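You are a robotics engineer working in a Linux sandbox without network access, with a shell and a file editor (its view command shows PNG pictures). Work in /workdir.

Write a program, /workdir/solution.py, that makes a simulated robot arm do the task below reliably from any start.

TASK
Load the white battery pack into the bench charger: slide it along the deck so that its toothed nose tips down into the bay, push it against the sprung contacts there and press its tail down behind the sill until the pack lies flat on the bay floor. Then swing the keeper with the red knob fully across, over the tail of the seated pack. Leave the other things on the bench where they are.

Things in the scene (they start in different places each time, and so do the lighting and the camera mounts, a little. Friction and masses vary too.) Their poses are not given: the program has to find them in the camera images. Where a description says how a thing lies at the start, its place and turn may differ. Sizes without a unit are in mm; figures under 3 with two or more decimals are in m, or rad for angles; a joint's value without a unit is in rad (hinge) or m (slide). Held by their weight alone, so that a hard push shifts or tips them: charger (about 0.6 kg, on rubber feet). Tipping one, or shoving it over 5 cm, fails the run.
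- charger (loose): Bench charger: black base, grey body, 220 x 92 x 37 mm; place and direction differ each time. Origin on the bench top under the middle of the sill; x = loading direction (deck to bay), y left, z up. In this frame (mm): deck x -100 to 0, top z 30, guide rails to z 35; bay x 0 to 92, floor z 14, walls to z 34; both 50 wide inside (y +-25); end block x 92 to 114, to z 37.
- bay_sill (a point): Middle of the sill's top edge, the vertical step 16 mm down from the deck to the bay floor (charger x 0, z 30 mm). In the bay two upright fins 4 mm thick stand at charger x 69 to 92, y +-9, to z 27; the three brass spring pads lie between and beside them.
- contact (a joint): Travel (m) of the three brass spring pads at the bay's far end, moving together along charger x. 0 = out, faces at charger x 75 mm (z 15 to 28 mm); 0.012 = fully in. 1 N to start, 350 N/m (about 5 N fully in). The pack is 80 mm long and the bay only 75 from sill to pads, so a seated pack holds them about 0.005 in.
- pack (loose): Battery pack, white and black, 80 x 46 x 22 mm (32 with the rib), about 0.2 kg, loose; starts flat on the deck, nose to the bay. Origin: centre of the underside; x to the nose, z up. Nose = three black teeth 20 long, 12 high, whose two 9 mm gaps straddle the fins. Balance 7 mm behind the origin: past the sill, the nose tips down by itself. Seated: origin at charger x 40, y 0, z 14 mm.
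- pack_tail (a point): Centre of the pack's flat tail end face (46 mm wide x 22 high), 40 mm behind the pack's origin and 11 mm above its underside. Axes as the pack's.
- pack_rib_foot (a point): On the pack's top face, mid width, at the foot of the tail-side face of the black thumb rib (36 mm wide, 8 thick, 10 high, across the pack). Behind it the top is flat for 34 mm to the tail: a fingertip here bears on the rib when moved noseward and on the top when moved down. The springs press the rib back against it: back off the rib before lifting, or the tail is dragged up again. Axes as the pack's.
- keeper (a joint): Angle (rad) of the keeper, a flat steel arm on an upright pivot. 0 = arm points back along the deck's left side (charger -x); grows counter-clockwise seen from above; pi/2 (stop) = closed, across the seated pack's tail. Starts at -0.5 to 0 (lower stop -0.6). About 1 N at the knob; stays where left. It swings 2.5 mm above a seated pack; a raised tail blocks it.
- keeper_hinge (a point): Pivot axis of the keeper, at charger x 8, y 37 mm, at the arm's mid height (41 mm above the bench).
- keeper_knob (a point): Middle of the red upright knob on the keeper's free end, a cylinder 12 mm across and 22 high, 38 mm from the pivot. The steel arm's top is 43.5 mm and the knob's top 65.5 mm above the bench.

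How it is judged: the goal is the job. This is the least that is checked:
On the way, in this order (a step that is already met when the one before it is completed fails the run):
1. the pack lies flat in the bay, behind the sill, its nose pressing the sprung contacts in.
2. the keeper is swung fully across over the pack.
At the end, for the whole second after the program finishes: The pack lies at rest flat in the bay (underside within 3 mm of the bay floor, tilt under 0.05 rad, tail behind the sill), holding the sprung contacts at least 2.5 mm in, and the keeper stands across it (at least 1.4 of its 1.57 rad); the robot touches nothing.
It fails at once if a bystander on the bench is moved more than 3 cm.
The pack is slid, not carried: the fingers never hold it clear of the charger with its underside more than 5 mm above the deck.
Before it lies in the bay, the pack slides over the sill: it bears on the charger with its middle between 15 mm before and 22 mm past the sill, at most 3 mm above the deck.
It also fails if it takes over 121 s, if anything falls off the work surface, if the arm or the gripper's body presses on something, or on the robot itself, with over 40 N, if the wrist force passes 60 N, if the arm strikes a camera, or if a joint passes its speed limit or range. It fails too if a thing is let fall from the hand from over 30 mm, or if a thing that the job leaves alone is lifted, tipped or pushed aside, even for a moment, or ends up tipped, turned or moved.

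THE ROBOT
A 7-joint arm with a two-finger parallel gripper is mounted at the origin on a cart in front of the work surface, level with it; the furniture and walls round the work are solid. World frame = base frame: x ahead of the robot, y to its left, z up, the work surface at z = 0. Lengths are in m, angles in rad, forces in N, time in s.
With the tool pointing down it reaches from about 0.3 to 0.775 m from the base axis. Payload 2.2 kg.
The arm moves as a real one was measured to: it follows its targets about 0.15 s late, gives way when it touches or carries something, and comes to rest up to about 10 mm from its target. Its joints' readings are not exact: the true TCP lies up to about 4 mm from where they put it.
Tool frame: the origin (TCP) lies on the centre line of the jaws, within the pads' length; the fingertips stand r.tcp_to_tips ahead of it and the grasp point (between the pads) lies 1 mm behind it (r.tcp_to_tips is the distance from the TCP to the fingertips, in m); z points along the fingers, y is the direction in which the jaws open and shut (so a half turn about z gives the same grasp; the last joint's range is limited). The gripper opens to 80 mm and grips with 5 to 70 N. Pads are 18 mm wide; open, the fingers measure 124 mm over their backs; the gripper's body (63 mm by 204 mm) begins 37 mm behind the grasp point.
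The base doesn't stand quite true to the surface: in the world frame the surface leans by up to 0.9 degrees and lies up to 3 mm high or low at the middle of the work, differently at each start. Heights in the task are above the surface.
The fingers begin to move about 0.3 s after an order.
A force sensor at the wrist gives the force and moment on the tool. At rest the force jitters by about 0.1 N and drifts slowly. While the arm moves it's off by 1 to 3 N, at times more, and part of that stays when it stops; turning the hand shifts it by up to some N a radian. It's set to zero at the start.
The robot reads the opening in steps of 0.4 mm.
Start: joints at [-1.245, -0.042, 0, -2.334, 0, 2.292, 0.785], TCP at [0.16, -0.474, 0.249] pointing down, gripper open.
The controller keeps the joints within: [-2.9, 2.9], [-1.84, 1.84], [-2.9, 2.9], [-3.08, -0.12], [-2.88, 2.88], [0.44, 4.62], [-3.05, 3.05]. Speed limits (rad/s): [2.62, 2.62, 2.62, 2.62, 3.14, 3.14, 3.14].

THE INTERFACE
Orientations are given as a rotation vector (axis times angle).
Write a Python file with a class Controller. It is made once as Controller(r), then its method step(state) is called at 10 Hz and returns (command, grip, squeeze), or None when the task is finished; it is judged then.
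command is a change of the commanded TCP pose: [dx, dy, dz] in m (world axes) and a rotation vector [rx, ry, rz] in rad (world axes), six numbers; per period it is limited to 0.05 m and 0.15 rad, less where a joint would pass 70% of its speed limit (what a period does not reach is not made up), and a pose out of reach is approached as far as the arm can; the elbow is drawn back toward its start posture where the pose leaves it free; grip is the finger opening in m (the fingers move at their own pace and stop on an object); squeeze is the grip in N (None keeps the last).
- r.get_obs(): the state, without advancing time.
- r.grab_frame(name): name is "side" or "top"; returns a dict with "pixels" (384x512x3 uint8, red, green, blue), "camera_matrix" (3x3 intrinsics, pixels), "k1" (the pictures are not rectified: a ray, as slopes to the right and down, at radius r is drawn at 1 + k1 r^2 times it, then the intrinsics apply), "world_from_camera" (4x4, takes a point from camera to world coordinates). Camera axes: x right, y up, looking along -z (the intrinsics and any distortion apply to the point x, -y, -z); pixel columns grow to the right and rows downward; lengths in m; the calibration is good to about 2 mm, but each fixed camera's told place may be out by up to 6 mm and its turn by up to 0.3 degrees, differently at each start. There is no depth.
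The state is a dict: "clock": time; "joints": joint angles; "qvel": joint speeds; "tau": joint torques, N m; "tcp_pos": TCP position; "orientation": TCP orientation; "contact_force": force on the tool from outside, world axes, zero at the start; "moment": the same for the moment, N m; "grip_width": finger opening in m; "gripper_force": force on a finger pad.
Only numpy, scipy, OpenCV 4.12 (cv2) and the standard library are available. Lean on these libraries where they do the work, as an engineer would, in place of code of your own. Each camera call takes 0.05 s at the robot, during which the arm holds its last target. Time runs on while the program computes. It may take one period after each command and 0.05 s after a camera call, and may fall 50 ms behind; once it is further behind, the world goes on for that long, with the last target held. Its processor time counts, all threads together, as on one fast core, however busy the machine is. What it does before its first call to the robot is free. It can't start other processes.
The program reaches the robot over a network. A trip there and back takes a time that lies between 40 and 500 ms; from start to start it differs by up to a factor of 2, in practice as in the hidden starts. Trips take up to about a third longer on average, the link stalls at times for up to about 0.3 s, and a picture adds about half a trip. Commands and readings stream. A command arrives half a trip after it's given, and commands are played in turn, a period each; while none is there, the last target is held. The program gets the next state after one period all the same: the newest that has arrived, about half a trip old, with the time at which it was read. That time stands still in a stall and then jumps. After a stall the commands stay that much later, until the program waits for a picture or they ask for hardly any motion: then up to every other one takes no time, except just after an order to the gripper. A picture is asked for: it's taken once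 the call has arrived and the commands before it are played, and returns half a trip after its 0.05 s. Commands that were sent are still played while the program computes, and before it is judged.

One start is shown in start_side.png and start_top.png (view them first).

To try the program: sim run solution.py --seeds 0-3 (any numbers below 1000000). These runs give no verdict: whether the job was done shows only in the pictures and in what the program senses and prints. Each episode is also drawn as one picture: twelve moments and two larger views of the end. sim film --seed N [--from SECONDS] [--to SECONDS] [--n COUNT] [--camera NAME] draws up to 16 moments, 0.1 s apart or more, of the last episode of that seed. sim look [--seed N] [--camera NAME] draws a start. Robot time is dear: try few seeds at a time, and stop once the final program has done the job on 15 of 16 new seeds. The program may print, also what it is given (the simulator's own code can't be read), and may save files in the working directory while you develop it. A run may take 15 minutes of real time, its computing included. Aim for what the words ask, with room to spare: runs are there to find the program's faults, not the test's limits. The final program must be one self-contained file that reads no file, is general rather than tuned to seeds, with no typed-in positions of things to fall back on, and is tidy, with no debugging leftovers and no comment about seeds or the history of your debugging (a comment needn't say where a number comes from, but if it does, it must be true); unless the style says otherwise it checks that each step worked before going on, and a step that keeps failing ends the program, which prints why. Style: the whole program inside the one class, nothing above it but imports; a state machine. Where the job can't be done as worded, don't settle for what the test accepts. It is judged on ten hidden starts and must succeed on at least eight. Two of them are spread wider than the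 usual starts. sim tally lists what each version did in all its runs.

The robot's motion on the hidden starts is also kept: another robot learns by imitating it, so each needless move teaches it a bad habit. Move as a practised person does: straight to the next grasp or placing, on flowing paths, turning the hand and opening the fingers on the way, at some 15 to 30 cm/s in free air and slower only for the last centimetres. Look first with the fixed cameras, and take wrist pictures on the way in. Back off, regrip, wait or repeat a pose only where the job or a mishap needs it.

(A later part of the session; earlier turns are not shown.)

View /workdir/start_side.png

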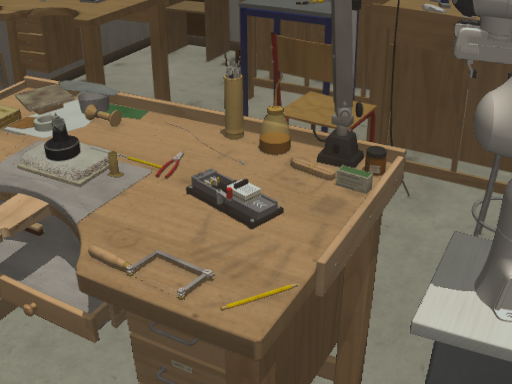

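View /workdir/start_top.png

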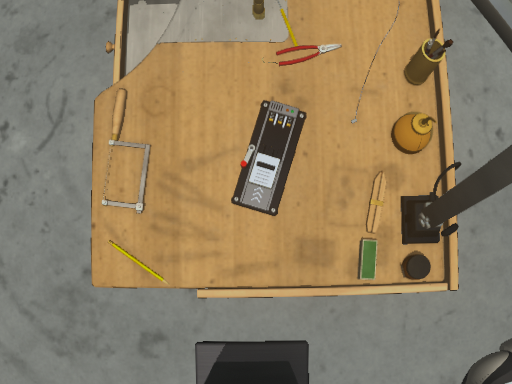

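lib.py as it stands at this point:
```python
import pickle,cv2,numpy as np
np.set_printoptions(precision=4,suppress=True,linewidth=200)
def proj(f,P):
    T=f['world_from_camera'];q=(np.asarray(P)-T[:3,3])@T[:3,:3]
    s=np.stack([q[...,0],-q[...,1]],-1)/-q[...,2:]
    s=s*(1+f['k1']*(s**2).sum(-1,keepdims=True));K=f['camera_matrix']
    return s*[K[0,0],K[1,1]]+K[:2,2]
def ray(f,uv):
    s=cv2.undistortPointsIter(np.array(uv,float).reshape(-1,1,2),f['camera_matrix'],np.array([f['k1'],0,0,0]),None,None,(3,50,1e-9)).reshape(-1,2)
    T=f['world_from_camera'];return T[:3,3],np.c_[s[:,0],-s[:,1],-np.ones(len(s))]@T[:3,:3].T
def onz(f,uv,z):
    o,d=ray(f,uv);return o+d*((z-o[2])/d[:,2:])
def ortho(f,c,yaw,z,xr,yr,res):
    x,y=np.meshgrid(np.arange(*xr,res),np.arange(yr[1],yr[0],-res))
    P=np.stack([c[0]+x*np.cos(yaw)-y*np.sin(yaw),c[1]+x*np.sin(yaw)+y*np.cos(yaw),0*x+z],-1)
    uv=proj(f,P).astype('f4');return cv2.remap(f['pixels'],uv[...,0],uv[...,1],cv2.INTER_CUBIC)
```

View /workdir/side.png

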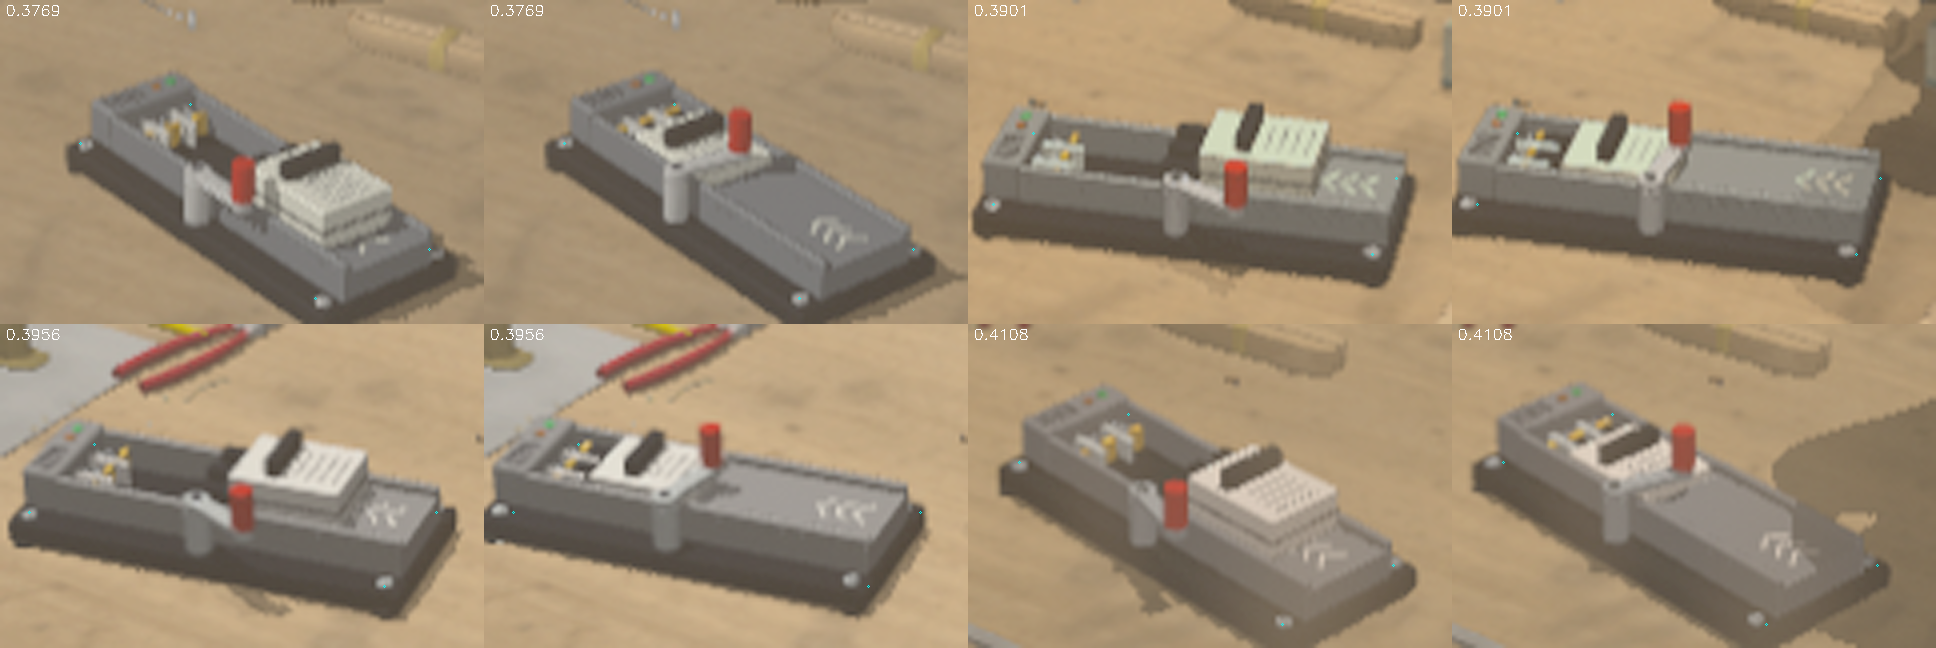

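```bash
cd /workdir; mkdir -p old; cp data/r_* old/; cat > fit.py <<'E'
from lib import *
import glob,solution
from scipy.spatial.transform import Rotation as Ro
c=solution.Controller(None);T=[]
for fn in sorted(glob.glob('old/r_*')):
    log,pics,pt,ps=pickle.load(open(fn,'rb'));T.append([f for n,f,_ in pics if n=='top'][2]['pixels'])
    A=[];B=[];s=np.zeros(7);last=0
    for i in range(8,min(len(log),135)):
        n,st,t,p,f0,_=log[i];q=st['joints'];s=np.clip(s+(q-log[i-1][1]['joints'])/.001,-1,1)
        if st['clock']-log[i-1][1]['clock']>.3:last=i
        if n=='approach' or i-last<7 or abs((st['contact_force']-f0)[2])>1.3:continue
        _,P,R=log[i-6][5];_,P0,R0=log[i-7][5]
        v=np.r_[P-P0,(Ro.from_rotvec(R)*Ro.from_rotvec(R0).inv()).as_rotvec()]
        if np.linalg.norm(v[:3])>.008 or st['tcp_pos'][2]<.058:continue
        c.obs=st;J=c.jacobian();e=np.r_[P-st['tcp_pos'],(Ro.from_rotvec(R)*Ro.from_rotvec(st['orientation']).inv()).as_rotvec()]
        w=np.array([1,1,1,.2,.2,0]);A.append(np.c_[J*s,J[:,[0,1,3,4,5]],np.outer(v,[n==k for k in('land','seat','swing')])/1e3]*w[:,None]);B.append(e*w)
    A=np.vstack(A);B=np.hstack(B);x=np.linalg.lstsq(A,B,rcond=1e-9)[0];print(fn,(x*1e3).round(1),(A@x-B).std())
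cv2.imwrite('top.png',np.hstack(T)[...,::-1])
E
python3 fit.py
```

View /workdir/top.png

```text
old/r_0.3769.pkl [      2.5       7.6       0.8       6.        8.2       9.2     579.9       2.3       3.5       2.8       6.9       3.5 2906948.8 2390024.7 1996038.5] 0.0021261840757895436
old/r_0.3901.pkl [      0.4      10.        0.1       8.8       7.3       8.5     -26.        4.        2.2       3.4      -0.3      -1.6 2777447.6 1790939.2 1978646. ] 0.002023984466666936
old/r_0.3956.pkl [     -1.2       4.6      -0.9       0.9       1.2      -0.1    -231.8       4.        3.1       7.1       6.       -0.  2812574.1 2264385.9 2492182.4] 0.0024751047428445707
old/r_0.4108.pkl [      0.4      13.4       0.6      10.1       6.4       5.7     418.8       3.8       2.1       3.9       1.7       2.3 1069923.6  934794.8 1205689.9] 0.001789960268814136
```

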